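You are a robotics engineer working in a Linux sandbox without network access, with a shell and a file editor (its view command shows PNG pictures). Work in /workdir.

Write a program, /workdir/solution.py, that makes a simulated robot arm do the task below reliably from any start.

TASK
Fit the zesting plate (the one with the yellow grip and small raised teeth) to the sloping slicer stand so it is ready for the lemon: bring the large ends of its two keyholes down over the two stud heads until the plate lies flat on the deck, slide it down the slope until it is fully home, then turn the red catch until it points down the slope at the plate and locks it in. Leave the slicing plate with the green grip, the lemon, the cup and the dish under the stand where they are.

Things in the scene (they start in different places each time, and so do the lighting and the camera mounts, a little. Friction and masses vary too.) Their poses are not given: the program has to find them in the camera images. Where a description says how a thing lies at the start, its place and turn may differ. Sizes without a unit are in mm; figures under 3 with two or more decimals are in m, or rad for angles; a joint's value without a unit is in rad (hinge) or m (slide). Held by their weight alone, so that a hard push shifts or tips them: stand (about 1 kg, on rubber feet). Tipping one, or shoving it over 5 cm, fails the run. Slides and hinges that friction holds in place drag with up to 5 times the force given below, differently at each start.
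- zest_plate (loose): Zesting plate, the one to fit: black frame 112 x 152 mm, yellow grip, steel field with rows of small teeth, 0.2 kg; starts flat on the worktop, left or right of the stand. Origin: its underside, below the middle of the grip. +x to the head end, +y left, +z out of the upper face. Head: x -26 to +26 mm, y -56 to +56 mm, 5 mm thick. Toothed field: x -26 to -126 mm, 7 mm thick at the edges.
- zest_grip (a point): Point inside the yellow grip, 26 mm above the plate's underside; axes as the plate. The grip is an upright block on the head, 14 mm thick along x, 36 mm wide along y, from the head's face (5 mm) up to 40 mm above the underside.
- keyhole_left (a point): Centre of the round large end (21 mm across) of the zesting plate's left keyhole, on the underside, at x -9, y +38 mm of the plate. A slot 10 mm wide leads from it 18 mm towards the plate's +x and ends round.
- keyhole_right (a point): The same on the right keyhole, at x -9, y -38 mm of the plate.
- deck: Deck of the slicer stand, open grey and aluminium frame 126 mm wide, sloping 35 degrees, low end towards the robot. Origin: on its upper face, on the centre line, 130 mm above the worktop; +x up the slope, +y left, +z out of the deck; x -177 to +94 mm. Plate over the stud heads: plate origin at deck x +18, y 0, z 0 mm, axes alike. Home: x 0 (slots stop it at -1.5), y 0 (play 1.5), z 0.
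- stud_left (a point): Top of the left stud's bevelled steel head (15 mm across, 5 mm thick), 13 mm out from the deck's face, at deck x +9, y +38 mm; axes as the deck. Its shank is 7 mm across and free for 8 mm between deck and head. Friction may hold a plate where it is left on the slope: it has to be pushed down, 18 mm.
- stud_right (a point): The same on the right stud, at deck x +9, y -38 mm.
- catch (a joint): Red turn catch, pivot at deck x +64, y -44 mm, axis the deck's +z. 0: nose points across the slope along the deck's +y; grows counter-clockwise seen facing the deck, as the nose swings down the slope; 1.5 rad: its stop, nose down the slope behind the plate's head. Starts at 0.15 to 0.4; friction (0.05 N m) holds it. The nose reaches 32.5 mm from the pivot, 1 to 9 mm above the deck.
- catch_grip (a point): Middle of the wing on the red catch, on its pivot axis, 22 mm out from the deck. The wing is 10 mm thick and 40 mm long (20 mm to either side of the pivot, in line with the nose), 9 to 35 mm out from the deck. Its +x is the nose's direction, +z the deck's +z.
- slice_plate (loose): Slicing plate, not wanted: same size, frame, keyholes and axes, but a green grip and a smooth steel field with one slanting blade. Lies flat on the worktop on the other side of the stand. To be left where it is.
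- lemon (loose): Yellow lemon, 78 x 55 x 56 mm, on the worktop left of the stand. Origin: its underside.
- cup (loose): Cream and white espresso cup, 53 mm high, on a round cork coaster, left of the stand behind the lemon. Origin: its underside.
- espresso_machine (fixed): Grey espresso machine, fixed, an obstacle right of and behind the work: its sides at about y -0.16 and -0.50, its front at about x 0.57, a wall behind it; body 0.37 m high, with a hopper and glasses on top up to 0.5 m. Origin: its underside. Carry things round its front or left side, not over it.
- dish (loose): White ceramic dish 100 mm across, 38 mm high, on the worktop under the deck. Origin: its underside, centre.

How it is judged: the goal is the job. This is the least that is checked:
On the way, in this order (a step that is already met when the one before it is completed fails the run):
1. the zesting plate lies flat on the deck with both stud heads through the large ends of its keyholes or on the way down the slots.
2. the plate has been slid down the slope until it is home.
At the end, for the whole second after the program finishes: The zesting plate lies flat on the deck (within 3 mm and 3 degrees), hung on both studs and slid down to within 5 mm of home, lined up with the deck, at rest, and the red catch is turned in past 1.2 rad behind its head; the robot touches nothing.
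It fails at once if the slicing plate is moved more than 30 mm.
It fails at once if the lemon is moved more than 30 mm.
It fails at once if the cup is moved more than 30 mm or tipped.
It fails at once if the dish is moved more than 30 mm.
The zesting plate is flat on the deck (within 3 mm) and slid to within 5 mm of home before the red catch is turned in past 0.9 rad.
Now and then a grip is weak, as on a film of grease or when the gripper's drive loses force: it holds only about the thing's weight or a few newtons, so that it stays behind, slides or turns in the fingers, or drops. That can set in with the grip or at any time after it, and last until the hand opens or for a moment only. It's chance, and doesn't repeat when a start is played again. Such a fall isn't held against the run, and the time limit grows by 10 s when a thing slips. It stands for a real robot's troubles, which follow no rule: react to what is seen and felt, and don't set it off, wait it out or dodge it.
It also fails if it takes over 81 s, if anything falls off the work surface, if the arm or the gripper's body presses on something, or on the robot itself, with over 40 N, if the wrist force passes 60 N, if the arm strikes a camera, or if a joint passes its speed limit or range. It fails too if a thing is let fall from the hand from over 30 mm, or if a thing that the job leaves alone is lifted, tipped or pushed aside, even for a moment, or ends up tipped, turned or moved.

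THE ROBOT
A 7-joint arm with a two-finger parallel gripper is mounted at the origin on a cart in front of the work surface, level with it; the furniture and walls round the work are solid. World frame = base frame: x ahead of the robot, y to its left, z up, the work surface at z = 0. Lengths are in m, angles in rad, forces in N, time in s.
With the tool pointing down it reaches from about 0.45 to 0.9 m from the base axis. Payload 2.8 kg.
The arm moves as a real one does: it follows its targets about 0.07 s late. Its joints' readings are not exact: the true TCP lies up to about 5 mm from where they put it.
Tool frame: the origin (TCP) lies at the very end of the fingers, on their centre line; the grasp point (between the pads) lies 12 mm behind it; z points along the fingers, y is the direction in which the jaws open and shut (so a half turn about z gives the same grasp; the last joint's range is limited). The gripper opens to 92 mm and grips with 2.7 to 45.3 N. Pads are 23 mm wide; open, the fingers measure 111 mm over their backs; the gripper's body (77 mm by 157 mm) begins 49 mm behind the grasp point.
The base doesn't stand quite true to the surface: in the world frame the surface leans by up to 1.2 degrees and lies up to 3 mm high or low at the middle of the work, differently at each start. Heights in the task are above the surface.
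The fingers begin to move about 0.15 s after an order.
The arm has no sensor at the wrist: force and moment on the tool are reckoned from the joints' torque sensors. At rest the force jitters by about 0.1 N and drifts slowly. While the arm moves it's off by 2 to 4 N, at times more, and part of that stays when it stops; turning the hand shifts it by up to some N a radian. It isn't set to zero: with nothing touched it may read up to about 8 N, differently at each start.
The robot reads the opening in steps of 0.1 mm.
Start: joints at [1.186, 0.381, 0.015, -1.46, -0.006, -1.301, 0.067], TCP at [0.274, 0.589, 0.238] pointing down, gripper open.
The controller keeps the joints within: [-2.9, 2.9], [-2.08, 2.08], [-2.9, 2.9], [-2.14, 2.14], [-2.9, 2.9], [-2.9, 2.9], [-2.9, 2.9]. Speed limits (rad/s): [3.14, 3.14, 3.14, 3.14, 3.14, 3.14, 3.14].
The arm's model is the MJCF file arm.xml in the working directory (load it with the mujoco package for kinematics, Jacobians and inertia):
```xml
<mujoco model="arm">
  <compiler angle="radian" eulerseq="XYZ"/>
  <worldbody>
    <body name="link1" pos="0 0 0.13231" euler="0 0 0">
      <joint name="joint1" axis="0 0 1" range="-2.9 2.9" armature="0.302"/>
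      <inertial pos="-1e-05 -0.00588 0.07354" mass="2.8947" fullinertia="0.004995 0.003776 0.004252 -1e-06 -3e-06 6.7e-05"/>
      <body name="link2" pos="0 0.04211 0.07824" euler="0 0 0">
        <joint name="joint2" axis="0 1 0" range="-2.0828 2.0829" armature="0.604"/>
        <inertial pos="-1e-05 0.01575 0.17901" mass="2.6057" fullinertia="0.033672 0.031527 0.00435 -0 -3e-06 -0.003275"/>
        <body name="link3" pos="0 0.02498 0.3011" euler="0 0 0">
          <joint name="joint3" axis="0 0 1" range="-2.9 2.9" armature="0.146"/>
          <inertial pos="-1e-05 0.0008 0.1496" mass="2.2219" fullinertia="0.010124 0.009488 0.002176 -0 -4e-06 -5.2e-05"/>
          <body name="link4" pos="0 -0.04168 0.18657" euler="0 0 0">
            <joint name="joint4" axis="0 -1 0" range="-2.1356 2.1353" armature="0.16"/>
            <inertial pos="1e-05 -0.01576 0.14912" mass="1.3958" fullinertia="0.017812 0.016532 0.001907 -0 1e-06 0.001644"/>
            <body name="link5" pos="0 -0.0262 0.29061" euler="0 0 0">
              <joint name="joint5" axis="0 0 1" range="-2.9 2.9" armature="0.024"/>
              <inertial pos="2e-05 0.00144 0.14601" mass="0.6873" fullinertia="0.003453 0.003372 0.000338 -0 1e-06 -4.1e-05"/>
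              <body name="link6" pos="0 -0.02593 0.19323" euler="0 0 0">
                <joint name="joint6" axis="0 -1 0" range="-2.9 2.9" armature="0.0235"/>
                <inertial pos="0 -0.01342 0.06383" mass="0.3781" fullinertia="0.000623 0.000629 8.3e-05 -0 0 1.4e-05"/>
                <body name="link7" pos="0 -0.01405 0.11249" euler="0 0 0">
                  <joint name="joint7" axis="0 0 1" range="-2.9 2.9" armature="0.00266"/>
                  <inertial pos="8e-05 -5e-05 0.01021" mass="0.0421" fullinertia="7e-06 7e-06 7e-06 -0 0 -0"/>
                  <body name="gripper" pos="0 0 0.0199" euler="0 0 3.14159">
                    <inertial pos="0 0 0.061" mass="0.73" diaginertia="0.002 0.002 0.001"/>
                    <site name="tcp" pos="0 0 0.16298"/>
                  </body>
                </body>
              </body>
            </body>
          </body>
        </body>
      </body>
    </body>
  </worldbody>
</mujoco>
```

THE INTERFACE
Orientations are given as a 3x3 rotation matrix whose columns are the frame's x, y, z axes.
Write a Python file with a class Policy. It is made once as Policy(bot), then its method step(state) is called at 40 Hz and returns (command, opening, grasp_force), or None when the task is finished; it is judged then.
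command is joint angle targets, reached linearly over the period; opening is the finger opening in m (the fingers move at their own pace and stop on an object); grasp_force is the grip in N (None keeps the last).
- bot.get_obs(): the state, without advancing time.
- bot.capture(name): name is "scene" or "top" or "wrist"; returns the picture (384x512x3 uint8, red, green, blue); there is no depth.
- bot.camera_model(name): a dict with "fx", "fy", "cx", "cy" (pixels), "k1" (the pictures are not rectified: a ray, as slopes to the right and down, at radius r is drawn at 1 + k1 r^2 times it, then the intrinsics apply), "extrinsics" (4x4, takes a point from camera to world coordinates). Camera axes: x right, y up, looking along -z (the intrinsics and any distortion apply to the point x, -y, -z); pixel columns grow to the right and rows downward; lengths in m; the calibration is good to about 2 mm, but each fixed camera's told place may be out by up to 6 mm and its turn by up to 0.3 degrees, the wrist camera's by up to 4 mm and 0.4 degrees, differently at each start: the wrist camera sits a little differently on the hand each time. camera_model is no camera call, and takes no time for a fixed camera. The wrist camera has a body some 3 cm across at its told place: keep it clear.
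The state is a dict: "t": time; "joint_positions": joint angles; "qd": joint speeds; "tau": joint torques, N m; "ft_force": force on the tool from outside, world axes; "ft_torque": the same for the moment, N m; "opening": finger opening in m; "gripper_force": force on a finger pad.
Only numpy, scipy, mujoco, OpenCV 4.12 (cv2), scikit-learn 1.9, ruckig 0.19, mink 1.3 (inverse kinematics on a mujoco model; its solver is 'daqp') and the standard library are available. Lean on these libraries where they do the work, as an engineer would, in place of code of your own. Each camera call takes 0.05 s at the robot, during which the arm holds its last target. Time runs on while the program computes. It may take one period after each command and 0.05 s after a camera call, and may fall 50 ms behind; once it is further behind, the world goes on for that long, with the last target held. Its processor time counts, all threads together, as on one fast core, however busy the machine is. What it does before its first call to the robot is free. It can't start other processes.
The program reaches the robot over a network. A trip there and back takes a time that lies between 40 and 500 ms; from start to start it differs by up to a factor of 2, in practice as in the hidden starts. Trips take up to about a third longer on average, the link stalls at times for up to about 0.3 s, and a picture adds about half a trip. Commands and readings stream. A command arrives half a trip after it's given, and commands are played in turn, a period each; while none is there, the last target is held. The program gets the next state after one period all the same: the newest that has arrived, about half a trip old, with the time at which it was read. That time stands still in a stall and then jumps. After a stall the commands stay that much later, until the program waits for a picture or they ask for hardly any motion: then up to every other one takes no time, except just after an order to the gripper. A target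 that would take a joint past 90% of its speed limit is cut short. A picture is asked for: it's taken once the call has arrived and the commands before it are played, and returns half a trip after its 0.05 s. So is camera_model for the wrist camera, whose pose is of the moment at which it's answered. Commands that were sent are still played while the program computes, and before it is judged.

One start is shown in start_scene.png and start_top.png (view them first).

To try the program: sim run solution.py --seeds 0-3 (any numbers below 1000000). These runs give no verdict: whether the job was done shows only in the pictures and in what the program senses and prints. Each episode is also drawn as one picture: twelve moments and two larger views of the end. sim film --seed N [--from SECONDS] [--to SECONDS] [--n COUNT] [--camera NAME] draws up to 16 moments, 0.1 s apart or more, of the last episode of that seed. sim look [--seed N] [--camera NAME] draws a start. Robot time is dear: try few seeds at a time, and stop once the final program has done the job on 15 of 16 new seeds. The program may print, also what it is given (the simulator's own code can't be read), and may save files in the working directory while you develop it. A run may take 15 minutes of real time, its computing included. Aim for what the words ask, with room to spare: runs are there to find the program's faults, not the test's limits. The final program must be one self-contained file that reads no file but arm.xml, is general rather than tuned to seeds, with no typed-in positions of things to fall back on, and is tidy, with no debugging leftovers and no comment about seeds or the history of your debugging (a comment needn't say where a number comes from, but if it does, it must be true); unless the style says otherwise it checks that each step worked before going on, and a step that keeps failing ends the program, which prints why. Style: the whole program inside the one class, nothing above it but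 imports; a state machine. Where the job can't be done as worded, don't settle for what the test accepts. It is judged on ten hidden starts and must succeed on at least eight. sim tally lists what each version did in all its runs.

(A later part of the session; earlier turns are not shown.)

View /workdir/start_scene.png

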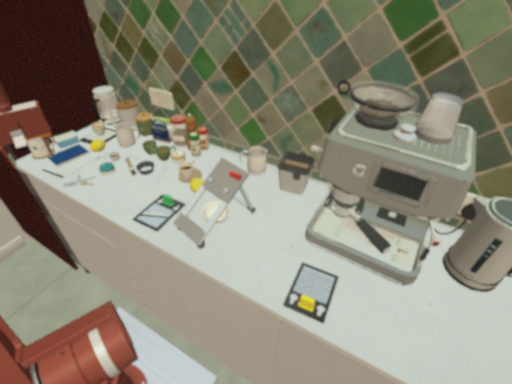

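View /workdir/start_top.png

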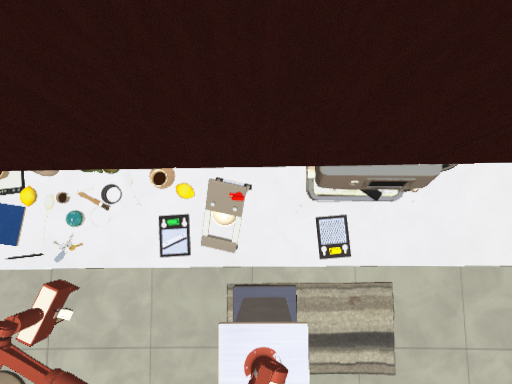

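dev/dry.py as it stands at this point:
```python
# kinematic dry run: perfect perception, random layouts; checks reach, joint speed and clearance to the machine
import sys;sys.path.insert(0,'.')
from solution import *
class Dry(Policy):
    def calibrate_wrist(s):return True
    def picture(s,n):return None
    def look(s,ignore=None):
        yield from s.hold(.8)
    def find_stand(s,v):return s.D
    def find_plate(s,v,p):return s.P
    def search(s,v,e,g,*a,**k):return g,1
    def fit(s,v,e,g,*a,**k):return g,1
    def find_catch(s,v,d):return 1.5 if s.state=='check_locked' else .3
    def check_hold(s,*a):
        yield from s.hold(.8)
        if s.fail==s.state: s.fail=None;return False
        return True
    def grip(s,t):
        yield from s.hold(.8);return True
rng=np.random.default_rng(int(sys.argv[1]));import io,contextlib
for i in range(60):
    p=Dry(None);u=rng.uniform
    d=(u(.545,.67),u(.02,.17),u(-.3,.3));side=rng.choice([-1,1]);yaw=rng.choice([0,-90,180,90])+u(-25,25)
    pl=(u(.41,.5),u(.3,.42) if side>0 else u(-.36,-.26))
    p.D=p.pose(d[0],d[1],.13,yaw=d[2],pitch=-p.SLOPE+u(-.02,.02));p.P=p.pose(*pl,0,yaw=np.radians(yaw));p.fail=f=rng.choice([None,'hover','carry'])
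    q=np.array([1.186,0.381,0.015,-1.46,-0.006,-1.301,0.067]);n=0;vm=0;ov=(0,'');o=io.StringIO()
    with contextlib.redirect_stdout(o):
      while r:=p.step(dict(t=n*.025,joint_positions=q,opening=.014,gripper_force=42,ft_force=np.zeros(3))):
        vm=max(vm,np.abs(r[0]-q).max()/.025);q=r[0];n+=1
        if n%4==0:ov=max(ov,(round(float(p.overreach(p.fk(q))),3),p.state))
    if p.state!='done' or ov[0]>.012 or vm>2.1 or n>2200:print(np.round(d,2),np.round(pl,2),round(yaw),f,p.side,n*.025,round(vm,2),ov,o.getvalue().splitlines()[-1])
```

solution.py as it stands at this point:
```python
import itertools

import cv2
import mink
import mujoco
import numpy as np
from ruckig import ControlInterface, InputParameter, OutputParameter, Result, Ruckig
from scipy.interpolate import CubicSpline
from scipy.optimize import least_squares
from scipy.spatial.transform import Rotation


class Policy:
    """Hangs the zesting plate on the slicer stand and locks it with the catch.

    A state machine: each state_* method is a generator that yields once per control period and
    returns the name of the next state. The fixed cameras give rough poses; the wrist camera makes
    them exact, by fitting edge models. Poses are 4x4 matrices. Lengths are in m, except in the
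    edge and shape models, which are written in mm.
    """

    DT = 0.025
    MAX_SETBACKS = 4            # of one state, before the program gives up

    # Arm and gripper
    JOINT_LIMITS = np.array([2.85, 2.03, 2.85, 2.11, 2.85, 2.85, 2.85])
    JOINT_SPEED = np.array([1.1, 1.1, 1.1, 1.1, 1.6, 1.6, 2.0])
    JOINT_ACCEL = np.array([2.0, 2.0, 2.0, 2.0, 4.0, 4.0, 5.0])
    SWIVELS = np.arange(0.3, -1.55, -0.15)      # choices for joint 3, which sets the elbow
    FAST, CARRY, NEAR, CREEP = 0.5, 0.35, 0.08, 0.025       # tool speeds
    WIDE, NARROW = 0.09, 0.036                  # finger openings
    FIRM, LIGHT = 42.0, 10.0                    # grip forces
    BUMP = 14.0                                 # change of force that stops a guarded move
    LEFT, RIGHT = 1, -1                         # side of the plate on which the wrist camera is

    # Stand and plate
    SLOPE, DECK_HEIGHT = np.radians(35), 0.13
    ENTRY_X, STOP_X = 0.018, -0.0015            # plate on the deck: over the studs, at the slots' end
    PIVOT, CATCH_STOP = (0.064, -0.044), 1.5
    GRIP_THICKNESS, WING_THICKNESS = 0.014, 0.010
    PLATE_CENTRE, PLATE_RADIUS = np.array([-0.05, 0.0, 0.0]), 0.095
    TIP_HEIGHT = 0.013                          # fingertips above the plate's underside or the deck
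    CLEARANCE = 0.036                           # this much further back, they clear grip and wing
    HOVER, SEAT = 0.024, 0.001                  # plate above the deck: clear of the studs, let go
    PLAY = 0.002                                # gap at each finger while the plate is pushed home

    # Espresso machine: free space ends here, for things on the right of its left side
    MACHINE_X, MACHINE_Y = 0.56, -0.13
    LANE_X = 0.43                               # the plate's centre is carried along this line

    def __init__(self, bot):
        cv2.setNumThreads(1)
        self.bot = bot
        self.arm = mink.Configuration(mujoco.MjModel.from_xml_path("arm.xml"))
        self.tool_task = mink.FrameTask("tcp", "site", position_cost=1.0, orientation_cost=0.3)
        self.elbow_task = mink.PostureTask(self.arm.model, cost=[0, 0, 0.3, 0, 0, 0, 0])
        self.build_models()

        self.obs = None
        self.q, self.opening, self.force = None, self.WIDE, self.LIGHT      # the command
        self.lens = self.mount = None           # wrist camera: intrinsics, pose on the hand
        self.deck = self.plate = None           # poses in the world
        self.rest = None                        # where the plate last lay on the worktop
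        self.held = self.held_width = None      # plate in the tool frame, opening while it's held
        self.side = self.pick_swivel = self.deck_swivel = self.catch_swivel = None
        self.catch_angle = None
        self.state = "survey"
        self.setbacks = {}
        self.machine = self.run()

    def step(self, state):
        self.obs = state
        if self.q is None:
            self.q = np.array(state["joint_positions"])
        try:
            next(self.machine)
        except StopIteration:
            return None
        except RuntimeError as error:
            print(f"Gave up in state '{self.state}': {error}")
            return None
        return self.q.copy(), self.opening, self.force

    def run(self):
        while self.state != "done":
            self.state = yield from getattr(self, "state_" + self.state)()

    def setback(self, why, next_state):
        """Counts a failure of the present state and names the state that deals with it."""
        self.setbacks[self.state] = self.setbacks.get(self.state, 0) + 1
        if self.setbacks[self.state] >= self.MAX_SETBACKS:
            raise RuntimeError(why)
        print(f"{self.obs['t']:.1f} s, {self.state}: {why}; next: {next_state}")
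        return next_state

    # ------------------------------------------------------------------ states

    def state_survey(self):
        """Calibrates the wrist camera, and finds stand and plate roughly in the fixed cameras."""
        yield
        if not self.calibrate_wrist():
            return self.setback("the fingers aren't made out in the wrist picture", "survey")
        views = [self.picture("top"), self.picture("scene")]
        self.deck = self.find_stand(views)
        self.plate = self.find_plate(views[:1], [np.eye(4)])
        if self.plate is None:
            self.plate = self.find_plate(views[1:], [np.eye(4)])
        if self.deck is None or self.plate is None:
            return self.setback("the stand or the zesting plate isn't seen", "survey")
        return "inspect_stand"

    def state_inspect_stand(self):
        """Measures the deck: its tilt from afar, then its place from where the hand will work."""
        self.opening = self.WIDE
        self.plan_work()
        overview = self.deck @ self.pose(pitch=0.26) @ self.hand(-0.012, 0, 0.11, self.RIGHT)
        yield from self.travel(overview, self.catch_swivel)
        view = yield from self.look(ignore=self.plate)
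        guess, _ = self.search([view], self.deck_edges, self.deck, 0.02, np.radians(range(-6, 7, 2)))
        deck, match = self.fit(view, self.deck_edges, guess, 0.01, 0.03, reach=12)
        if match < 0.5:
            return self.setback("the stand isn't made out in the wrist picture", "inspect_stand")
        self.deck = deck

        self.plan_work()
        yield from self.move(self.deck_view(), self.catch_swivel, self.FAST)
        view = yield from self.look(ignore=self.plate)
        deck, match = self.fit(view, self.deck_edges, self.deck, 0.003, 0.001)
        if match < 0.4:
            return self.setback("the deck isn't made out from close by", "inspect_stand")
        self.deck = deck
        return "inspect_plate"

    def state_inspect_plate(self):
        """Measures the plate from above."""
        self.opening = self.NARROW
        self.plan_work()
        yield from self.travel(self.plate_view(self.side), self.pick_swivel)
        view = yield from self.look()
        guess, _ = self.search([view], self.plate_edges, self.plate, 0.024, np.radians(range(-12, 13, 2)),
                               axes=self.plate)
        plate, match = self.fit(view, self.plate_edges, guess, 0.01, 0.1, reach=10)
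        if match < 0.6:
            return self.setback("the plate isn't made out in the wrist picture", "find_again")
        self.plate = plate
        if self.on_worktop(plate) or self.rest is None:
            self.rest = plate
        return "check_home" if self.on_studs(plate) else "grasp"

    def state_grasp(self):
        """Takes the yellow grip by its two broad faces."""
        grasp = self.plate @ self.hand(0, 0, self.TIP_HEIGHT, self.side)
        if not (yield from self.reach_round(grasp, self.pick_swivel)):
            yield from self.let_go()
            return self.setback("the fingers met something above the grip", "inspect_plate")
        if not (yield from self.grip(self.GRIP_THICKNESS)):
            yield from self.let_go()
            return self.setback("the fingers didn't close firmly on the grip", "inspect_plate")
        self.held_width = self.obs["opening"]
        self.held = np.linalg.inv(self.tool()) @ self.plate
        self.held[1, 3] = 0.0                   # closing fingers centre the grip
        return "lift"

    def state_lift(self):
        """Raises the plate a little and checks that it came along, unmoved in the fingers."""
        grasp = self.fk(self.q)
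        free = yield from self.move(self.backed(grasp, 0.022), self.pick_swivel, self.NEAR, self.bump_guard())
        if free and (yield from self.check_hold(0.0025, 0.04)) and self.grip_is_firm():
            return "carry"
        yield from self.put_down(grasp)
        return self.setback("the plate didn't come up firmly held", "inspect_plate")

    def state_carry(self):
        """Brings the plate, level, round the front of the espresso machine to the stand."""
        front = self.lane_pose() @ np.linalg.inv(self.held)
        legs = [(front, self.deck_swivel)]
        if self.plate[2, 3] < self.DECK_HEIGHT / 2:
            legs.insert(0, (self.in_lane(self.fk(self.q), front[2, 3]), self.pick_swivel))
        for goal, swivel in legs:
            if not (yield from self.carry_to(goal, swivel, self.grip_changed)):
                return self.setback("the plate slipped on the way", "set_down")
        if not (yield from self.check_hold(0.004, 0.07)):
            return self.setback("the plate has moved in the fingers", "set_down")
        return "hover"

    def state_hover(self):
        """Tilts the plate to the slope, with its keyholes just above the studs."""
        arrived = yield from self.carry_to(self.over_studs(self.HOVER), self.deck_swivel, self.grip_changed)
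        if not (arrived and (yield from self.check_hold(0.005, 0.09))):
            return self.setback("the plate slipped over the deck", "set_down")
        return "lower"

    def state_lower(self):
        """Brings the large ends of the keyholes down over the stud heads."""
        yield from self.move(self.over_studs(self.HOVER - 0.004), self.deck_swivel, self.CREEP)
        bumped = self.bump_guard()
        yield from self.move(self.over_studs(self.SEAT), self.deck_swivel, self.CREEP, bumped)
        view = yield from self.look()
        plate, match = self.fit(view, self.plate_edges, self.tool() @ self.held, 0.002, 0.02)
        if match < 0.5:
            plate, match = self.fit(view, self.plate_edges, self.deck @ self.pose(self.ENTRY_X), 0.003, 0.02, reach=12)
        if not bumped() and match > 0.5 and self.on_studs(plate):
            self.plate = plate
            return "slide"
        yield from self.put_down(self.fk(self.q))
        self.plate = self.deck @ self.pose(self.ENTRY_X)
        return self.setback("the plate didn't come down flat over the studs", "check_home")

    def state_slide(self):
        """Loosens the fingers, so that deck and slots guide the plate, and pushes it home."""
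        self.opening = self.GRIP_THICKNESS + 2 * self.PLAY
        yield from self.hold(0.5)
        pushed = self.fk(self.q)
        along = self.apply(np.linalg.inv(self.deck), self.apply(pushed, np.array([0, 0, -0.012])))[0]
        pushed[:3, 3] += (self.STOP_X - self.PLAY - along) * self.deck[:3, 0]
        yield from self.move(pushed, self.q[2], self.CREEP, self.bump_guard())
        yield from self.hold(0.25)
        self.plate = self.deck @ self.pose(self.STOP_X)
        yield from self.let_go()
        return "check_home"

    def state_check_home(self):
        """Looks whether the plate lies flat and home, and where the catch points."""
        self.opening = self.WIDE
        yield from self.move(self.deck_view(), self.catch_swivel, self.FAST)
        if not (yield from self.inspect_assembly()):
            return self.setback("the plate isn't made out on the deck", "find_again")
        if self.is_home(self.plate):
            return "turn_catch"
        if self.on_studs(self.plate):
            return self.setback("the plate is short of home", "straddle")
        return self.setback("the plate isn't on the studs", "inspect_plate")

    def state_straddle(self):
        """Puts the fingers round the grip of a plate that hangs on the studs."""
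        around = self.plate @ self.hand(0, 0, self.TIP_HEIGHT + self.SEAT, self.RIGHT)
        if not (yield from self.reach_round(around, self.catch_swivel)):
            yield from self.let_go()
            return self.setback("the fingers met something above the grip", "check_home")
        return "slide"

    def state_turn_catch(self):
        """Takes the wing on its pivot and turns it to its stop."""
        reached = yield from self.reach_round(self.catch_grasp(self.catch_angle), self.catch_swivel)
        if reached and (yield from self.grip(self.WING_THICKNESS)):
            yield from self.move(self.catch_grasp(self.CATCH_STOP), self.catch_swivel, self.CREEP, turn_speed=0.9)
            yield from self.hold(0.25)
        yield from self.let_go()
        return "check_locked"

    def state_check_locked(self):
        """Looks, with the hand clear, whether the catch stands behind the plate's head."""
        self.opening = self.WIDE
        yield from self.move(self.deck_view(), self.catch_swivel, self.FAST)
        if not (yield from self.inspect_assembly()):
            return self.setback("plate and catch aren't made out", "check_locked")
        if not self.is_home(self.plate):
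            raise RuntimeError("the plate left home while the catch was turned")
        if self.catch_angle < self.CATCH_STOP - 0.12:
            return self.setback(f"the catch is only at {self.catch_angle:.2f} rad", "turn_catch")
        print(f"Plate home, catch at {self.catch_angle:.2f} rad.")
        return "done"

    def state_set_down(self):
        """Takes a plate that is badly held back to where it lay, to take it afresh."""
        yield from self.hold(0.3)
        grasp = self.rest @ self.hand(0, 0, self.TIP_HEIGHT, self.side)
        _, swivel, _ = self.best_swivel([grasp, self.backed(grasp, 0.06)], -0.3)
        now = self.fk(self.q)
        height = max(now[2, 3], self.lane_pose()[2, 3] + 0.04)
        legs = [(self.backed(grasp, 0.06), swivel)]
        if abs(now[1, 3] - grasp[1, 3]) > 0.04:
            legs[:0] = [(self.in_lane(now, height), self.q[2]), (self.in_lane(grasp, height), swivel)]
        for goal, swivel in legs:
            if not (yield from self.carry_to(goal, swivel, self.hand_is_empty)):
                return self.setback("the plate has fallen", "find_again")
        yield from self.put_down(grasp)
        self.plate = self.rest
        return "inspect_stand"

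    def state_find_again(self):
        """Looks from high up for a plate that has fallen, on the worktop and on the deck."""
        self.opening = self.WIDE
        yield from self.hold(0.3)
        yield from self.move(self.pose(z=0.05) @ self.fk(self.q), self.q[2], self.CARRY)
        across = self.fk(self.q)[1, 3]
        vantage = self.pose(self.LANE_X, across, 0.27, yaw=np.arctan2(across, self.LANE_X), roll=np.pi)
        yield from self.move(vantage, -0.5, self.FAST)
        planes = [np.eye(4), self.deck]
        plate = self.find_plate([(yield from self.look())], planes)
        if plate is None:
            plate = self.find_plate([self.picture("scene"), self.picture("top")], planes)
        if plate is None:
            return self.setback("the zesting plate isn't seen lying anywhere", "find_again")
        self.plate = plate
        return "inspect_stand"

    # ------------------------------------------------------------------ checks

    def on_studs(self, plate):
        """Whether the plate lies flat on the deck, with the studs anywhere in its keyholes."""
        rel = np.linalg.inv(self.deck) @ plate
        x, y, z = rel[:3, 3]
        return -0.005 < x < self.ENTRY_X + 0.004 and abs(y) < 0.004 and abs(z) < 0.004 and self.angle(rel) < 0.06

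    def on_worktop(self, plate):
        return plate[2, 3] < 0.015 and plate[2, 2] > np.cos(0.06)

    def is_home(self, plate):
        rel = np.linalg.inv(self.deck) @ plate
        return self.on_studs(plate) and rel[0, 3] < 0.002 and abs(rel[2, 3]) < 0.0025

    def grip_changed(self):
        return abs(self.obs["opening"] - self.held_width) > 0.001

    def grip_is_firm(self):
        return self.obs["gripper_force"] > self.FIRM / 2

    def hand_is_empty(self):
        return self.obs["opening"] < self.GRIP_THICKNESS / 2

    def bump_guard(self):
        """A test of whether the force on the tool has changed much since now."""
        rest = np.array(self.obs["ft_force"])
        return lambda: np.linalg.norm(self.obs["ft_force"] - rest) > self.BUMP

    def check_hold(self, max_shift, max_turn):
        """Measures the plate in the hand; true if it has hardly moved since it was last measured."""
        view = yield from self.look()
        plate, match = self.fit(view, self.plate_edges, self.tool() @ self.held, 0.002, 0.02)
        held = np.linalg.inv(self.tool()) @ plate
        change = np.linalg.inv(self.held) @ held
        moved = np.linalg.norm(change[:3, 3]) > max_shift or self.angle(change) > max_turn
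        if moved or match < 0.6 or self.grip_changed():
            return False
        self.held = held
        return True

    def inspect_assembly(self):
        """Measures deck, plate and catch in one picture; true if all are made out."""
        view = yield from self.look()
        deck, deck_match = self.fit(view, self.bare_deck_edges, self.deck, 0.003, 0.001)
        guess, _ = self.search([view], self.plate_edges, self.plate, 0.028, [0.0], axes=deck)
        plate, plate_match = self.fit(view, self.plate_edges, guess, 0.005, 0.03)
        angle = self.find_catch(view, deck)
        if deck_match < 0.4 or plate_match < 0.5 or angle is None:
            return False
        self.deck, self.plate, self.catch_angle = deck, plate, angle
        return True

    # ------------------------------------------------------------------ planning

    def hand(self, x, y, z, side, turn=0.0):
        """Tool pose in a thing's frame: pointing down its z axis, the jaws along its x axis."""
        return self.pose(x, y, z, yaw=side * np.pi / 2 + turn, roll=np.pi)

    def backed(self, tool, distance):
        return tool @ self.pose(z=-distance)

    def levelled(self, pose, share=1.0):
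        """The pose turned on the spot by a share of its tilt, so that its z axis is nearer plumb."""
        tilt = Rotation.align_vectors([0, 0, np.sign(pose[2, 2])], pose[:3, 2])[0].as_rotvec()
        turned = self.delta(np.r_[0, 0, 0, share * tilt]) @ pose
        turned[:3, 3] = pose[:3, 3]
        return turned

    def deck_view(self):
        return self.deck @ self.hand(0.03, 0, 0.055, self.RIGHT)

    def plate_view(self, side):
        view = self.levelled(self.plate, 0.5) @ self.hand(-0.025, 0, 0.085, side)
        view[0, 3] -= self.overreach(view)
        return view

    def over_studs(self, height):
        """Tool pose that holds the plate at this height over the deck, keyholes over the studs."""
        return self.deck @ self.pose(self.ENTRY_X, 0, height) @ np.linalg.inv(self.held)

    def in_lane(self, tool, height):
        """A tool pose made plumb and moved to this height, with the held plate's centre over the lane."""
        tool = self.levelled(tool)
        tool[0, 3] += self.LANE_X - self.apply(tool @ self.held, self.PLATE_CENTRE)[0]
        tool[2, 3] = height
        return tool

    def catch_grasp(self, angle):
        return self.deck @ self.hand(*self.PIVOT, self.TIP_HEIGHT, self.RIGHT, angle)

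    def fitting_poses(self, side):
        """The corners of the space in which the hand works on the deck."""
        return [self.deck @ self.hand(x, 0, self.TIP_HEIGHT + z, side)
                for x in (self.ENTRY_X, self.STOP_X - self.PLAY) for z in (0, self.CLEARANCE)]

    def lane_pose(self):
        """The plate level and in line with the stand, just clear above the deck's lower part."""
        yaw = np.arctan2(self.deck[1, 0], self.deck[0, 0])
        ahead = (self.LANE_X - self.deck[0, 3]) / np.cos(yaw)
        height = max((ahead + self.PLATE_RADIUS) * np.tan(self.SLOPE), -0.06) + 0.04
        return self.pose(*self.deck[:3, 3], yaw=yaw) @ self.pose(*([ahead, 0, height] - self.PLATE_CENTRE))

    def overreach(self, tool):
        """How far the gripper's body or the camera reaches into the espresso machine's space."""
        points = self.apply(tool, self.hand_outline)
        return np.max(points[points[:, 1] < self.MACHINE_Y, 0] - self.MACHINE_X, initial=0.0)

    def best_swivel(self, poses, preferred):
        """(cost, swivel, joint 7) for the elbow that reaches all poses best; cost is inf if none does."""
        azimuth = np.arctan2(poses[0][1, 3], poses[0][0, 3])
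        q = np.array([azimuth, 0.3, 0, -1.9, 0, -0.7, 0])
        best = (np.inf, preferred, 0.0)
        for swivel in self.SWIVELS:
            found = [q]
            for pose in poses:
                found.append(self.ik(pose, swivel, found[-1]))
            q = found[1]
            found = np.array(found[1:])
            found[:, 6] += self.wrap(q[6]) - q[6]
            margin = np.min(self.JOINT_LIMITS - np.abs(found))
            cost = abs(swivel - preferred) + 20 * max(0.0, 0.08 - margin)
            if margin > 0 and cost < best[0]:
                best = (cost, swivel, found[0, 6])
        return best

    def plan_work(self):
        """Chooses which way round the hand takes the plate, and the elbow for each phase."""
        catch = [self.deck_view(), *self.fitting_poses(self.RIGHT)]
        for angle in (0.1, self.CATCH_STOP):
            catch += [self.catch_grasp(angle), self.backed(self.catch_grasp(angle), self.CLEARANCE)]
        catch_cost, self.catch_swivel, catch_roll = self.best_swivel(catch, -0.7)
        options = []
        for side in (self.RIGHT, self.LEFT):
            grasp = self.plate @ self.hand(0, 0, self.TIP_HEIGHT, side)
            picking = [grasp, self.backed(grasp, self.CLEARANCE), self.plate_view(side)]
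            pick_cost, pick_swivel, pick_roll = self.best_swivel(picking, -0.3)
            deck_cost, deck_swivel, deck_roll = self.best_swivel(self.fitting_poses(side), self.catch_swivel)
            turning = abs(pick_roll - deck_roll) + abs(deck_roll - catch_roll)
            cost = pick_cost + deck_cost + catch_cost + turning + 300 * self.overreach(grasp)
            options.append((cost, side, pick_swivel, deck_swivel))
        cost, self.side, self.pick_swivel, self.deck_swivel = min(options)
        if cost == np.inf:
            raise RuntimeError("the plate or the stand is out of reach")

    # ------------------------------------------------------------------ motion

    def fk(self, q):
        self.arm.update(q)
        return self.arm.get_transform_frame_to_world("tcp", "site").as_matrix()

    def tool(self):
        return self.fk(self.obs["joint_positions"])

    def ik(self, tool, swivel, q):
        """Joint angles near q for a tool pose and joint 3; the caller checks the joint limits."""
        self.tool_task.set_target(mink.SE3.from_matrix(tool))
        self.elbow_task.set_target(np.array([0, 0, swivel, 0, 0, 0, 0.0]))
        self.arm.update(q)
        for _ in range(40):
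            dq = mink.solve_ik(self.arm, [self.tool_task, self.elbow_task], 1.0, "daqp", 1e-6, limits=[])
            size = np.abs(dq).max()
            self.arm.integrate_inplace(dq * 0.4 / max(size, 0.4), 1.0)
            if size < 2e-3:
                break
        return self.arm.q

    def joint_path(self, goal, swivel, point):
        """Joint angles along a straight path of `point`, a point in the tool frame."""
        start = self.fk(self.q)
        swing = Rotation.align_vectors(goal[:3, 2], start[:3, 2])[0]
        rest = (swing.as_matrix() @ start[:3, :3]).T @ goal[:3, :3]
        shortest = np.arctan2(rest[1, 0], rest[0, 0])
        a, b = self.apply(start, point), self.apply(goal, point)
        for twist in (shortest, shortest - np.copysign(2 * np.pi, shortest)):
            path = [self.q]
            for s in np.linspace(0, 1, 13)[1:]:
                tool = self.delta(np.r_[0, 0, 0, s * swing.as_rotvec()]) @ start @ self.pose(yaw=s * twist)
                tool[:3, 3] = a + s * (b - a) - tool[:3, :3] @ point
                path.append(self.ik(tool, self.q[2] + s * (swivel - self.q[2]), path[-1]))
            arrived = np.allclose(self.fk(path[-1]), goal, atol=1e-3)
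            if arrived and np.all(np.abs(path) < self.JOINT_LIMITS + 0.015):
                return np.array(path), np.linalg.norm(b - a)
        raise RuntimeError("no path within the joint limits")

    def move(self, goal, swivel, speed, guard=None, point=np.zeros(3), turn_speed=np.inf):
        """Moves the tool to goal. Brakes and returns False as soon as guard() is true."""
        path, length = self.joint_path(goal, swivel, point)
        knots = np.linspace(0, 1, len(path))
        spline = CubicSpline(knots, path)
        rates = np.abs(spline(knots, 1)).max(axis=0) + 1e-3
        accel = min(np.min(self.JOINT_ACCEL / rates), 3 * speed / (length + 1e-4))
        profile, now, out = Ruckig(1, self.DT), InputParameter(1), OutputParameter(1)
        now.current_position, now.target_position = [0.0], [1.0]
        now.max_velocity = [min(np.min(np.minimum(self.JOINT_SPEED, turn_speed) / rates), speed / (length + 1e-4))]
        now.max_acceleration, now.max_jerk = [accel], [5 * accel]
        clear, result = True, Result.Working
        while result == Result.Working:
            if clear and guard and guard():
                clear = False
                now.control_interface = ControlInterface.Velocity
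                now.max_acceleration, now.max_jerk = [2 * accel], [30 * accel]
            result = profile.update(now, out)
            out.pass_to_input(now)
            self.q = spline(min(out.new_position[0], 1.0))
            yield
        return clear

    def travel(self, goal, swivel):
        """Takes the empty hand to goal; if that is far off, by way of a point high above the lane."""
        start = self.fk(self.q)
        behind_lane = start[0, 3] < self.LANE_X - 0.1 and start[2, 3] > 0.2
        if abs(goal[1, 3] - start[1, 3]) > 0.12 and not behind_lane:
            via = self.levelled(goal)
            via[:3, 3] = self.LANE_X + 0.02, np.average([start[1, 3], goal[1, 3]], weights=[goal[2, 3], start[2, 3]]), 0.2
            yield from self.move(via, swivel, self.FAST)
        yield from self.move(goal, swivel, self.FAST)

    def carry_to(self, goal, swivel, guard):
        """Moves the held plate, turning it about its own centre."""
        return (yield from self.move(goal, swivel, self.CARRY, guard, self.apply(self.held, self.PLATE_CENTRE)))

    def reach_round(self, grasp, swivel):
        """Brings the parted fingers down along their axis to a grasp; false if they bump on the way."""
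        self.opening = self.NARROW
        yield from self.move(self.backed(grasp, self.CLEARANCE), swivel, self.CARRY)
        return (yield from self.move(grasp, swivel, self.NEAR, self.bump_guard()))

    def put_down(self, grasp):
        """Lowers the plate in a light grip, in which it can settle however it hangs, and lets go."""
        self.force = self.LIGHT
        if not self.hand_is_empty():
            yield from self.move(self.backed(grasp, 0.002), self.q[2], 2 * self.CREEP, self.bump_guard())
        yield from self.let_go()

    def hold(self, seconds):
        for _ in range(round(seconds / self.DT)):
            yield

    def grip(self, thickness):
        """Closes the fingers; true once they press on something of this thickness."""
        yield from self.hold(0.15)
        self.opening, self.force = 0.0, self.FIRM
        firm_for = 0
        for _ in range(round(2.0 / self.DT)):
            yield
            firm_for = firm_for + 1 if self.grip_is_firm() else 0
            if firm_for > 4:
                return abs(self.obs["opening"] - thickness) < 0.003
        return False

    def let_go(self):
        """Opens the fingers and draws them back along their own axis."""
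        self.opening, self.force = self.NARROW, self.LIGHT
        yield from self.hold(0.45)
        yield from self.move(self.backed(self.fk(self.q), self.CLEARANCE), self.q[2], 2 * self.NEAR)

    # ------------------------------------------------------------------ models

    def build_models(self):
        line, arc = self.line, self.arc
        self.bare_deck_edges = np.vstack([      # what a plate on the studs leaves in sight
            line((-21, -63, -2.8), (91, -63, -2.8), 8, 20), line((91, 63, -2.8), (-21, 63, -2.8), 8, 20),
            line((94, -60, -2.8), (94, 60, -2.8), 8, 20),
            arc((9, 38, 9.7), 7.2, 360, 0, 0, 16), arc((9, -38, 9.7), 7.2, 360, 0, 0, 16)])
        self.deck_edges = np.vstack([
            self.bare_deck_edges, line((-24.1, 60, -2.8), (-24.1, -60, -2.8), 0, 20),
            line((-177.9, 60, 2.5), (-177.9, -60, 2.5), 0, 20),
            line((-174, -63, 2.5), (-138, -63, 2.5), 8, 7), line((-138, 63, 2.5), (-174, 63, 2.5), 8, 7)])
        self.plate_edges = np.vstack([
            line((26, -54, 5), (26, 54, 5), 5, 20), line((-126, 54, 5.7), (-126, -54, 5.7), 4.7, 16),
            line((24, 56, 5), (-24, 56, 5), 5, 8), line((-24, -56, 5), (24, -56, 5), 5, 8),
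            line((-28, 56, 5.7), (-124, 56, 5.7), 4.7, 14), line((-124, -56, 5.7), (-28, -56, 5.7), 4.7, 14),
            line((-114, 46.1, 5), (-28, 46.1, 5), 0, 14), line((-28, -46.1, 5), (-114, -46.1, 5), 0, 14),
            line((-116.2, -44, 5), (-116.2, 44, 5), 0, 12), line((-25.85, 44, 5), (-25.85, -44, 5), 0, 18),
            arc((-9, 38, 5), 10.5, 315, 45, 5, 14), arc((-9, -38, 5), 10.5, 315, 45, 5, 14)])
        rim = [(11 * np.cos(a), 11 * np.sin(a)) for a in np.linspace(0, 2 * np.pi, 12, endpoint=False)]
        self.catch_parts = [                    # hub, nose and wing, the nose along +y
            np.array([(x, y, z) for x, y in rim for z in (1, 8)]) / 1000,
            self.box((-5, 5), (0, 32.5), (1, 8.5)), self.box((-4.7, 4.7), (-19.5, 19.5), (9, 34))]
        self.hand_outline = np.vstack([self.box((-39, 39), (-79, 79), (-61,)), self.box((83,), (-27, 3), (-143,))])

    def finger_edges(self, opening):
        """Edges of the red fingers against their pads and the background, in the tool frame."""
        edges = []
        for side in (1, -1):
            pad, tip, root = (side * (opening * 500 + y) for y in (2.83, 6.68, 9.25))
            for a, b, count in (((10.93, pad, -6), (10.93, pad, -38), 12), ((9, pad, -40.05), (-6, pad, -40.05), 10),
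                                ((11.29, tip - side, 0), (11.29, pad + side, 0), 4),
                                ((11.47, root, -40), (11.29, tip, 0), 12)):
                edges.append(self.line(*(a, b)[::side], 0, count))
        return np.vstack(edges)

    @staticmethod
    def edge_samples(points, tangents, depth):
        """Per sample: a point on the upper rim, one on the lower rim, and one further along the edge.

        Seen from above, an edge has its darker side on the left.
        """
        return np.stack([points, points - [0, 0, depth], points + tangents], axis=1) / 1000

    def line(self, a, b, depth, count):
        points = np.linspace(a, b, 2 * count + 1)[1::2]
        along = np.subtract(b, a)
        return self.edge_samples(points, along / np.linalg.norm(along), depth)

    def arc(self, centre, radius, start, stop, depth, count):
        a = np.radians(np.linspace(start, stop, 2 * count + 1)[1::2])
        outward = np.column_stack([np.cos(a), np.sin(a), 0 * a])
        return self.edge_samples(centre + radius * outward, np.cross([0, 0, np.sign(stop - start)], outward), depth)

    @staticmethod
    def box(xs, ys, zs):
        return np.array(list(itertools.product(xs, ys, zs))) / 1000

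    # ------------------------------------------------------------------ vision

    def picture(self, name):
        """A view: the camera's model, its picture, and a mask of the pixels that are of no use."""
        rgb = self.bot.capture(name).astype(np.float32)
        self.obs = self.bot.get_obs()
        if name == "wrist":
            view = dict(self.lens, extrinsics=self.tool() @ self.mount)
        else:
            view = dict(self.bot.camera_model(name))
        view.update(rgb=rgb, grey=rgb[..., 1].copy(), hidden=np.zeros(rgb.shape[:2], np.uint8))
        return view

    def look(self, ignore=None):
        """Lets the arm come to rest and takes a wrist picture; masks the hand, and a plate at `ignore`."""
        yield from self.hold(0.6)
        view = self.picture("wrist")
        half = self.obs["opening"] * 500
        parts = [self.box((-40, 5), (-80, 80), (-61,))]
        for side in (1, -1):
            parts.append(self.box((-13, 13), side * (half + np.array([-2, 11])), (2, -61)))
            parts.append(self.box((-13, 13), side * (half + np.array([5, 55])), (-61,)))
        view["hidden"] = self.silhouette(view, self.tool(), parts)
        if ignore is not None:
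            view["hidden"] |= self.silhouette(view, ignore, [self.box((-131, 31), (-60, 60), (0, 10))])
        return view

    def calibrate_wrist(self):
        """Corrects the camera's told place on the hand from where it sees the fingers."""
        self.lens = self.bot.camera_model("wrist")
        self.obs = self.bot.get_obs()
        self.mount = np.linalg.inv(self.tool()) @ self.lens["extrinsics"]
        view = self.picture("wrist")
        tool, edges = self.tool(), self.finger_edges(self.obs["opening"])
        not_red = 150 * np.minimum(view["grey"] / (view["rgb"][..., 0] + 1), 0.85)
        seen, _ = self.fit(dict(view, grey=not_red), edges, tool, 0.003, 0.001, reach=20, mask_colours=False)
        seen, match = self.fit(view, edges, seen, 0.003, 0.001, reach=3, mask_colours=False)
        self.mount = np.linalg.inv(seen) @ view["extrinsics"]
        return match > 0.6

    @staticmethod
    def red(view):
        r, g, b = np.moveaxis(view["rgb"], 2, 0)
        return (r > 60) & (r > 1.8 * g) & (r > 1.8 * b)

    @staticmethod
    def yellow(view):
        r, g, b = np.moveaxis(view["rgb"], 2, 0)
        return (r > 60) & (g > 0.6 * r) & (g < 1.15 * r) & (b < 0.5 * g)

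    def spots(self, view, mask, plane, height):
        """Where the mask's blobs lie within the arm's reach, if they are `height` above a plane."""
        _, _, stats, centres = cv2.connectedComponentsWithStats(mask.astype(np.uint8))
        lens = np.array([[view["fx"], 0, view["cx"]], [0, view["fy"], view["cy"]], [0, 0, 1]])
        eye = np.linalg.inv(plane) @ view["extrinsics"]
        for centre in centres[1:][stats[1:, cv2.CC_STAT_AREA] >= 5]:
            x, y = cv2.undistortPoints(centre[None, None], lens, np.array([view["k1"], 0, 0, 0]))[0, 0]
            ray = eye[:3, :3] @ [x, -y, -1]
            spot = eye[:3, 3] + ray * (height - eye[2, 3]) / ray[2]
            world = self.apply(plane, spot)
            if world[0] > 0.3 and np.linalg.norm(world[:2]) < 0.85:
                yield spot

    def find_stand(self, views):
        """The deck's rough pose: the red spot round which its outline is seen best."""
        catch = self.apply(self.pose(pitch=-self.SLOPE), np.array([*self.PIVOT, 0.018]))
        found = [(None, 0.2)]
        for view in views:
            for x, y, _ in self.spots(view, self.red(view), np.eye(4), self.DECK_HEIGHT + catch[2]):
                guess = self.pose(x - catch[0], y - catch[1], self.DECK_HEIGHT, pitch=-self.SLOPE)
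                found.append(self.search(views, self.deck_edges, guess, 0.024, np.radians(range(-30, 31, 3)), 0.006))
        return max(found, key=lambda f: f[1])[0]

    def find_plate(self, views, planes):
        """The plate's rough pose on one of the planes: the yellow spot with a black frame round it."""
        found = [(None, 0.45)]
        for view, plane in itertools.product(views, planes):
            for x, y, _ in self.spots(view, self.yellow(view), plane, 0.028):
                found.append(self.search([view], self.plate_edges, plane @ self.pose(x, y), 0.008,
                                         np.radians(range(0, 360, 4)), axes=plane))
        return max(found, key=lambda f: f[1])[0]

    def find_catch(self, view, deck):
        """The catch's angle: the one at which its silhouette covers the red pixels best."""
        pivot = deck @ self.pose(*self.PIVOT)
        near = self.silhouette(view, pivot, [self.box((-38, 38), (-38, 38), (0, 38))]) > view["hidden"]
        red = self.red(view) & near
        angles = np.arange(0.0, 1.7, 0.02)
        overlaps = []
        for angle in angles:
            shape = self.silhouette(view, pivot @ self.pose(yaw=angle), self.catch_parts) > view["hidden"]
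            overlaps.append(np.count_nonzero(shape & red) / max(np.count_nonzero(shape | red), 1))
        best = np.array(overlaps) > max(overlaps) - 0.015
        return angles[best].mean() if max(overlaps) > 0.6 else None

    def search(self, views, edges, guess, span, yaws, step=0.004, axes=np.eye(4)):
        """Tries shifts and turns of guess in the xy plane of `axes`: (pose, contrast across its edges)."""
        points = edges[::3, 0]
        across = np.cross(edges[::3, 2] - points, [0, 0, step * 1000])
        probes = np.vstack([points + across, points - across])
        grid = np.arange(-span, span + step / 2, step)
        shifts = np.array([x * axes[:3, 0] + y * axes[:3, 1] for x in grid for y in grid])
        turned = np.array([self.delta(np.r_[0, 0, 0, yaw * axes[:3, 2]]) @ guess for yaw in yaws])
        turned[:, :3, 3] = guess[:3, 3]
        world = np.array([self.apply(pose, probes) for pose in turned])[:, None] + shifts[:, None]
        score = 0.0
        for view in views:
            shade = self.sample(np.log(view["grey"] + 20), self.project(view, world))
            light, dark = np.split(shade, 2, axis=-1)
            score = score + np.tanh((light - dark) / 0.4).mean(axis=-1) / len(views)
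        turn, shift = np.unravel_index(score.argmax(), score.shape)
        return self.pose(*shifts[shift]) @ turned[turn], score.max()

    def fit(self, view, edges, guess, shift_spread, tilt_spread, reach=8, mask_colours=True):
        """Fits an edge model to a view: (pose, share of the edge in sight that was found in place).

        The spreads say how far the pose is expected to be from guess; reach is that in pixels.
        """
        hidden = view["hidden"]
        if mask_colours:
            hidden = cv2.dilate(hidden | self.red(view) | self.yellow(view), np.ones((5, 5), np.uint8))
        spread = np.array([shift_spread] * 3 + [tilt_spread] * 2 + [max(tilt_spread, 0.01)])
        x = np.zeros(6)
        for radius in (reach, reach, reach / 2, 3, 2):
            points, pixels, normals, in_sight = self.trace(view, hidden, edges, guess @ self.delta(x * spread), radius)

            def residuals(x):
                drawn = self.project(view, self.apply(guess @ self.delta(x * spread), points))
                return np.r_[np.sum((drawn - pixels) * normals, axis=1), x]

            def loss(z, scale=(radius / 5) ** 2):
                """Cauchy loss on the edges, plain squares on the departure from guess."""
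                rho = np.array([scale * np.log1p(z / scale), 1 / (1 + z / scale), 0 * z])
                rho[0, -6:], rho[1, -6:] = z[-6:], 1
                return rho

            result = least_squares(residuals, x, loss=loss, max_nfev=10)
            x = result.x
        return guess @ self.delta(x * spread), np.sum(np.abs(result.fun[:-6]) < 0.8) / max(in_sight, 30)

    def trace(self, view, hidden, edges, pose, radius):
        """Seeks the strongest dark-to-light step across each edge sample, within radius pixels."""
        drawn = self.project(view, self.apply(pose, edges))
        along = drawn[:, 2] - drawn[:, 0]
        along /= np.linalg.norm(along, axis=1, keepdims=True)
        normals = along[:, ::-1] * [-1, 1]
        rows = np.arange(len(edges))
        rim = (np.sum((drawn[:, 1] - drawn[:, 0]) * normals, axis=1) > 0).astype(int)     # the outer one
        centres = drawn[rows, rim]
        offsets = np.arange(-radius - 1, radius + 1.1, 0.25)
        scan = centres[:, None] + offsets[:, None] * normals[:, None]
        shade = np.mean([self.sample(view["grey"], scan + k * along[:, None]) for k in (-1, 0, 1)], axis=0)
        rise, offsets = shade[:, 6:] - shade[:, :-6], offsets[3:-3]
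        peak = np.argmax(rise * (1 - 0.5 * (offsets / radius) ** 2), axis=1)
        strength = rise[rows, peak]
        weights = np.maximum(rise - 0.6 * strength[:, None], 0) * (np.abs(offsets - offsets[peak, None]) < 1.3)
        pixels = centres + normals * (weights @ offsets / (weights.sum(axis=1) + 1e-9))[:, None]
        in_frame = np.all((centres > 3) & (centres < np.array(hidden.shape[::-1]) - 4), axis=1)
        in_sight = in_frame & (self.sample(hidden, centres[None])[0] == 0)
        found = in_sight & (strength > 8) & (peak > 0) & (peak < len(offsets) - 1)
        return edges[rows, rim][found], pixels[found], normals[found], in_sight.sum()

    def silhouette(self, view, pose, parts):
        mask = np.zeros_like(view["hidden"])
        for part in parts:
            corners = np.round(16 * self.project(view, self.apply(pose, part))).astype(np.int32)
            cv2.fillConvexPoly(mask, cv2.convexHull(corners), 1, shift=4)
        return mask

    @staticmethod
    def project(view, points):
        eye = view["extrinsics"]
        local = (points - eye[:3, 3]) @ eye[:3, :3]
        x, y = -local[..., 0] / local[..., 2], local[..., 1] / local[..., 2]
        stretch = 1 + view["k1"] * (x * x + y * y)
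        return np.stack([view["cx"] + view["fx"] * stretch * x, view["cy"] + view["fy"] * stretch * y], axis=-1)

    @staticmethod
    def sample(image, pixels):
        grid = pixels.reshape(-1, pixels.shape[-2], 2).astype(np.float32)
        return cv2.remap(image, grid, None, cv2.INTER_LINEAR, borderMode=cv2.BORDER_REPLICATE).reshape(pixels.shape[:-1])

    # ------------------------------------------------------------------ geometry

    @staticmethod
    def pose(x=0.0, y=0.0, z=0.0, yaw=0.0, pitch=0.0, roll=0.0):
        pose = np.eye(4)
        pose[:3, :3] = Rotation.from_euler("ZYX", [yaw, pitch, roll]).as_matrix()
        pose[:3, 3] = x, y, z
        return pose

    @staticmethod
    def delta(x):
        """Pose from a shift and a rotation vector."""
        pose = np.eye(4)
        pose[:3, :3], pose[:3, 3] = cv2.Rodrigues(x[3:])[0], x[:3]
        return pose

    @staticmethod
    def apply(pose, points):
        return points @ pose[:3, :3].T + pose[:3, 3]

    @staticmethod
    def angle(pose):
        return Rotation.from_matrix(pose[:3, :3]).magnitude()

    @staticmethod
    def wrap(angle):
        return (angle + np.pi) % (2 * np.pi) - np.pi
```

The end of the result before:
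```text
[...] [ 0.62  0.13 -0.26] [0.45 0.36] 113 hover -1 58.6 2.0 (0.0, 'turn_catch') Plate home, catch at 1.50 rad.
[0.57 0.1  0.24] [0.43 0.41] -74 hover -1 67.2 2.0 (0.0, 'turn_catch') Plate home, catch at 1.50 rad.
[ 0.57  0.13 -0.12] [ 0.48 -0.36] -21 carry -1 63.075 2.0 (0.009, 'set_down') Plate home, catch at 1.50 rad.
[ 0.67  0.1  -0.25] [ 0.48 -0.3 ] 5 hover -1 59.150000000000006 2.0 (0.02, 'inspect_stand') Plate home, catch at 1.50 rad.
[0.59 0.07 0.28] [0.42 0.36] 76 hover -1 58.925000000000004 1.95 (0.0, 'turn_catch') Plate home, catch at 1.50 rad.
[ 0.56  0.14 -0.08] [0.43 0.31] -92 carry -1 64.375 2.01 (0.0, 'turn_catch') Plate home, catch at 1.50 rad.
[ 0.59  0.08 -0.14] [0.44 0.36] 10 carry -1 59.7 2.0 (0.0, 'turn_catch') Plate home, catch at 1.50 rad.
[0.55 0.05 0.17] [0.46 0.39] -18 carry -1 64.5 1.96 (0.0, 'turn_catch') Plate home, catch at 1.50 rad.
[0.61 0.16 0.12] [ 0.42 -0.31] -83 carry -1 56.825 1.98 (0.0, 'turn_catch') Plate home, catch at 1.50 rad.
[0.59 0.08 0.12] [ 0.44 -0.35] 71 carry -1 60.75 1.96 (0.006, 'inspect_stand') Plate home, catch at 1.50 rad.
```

```bash
cd /workdir; cat > dev/ed.py <<'E'
s=open('solution.py').read()
def rep(a,b):
    global s
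    assert s.count(a)==1,a
    s=s.replace(a,b)
def between(a,b,new):
    global s
    i=s.index(a);j=s.index(b,i);s=s[:i]+new+s[j:]
def save(): open('solution.py','w').write(s)
E
python - <<'E'
import sys;sys.path.insert(0,'dev')
from ed import *
between("    def travel(self","    def carry_to",'''    def travel(self, goal, swivel):
        """Takes the empty hand to goal; if that is far off, by way of a point high above the lane."""
        start = self.fk(self.q)
        behind_lane = start[0, 3] < self.LANE_X - 0.1 and start[2, 3] > 0.2
        if abs(goal[1, 3] - start[1, 3]) > 0.12 and not behind_lane:
            across = max((start[1, 3] + goal[1, 3]) / 2, self.MACHINE_Y + 0.07)
            via = self.levelled(start)
            via[:3, 3] = self.LANE_X + 0.02, across, 0.2
            halfway = self.ik(via, (self.q[2] + swivel) / 2, self.q)
            halfway[6] = (self.q[6] + self.wrap(self.ik(goal, swivel, halfway)[6])) / 2
            yield from self.move(self.fk(halfway), halfway[2], self.FAST)
        yield from self.move(goal, swivel, self.FAST)

''')
between("            margin = np.min(self.JOINT","                best = (cost",'''            margins = self.JOINT_LIMITS - np.abs(found).max(axis=0)
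            cost = abs(swivel - preferred) + 20 * np.maximum(self.JOINT_ROOM - margins, 0).sum()
            if margins.min() > 0 and cost < best[0]:
''')
rep("    JOINT_SPEED =","    JOINT_ROOM = np.array([0.2, 0.2, 0.2, 0.08, 0.2, 0.2, 0.2])     # wanted short of those limits\n    JOINT_SPEED =")
save()
E
sed -i 's/n>2200/n>2800/; s/range(60)/range(100)/; s/pl=(u(.41,.5)/pl=(u(.41,.485)/' dev/dry.py; for i in 1 2 3 4; do OMP_NUM_THREADS=1 python dev/dry.py $i > dev/dry$i.txt 2>&1 & done; wait; cat dev/dry?.txt
```

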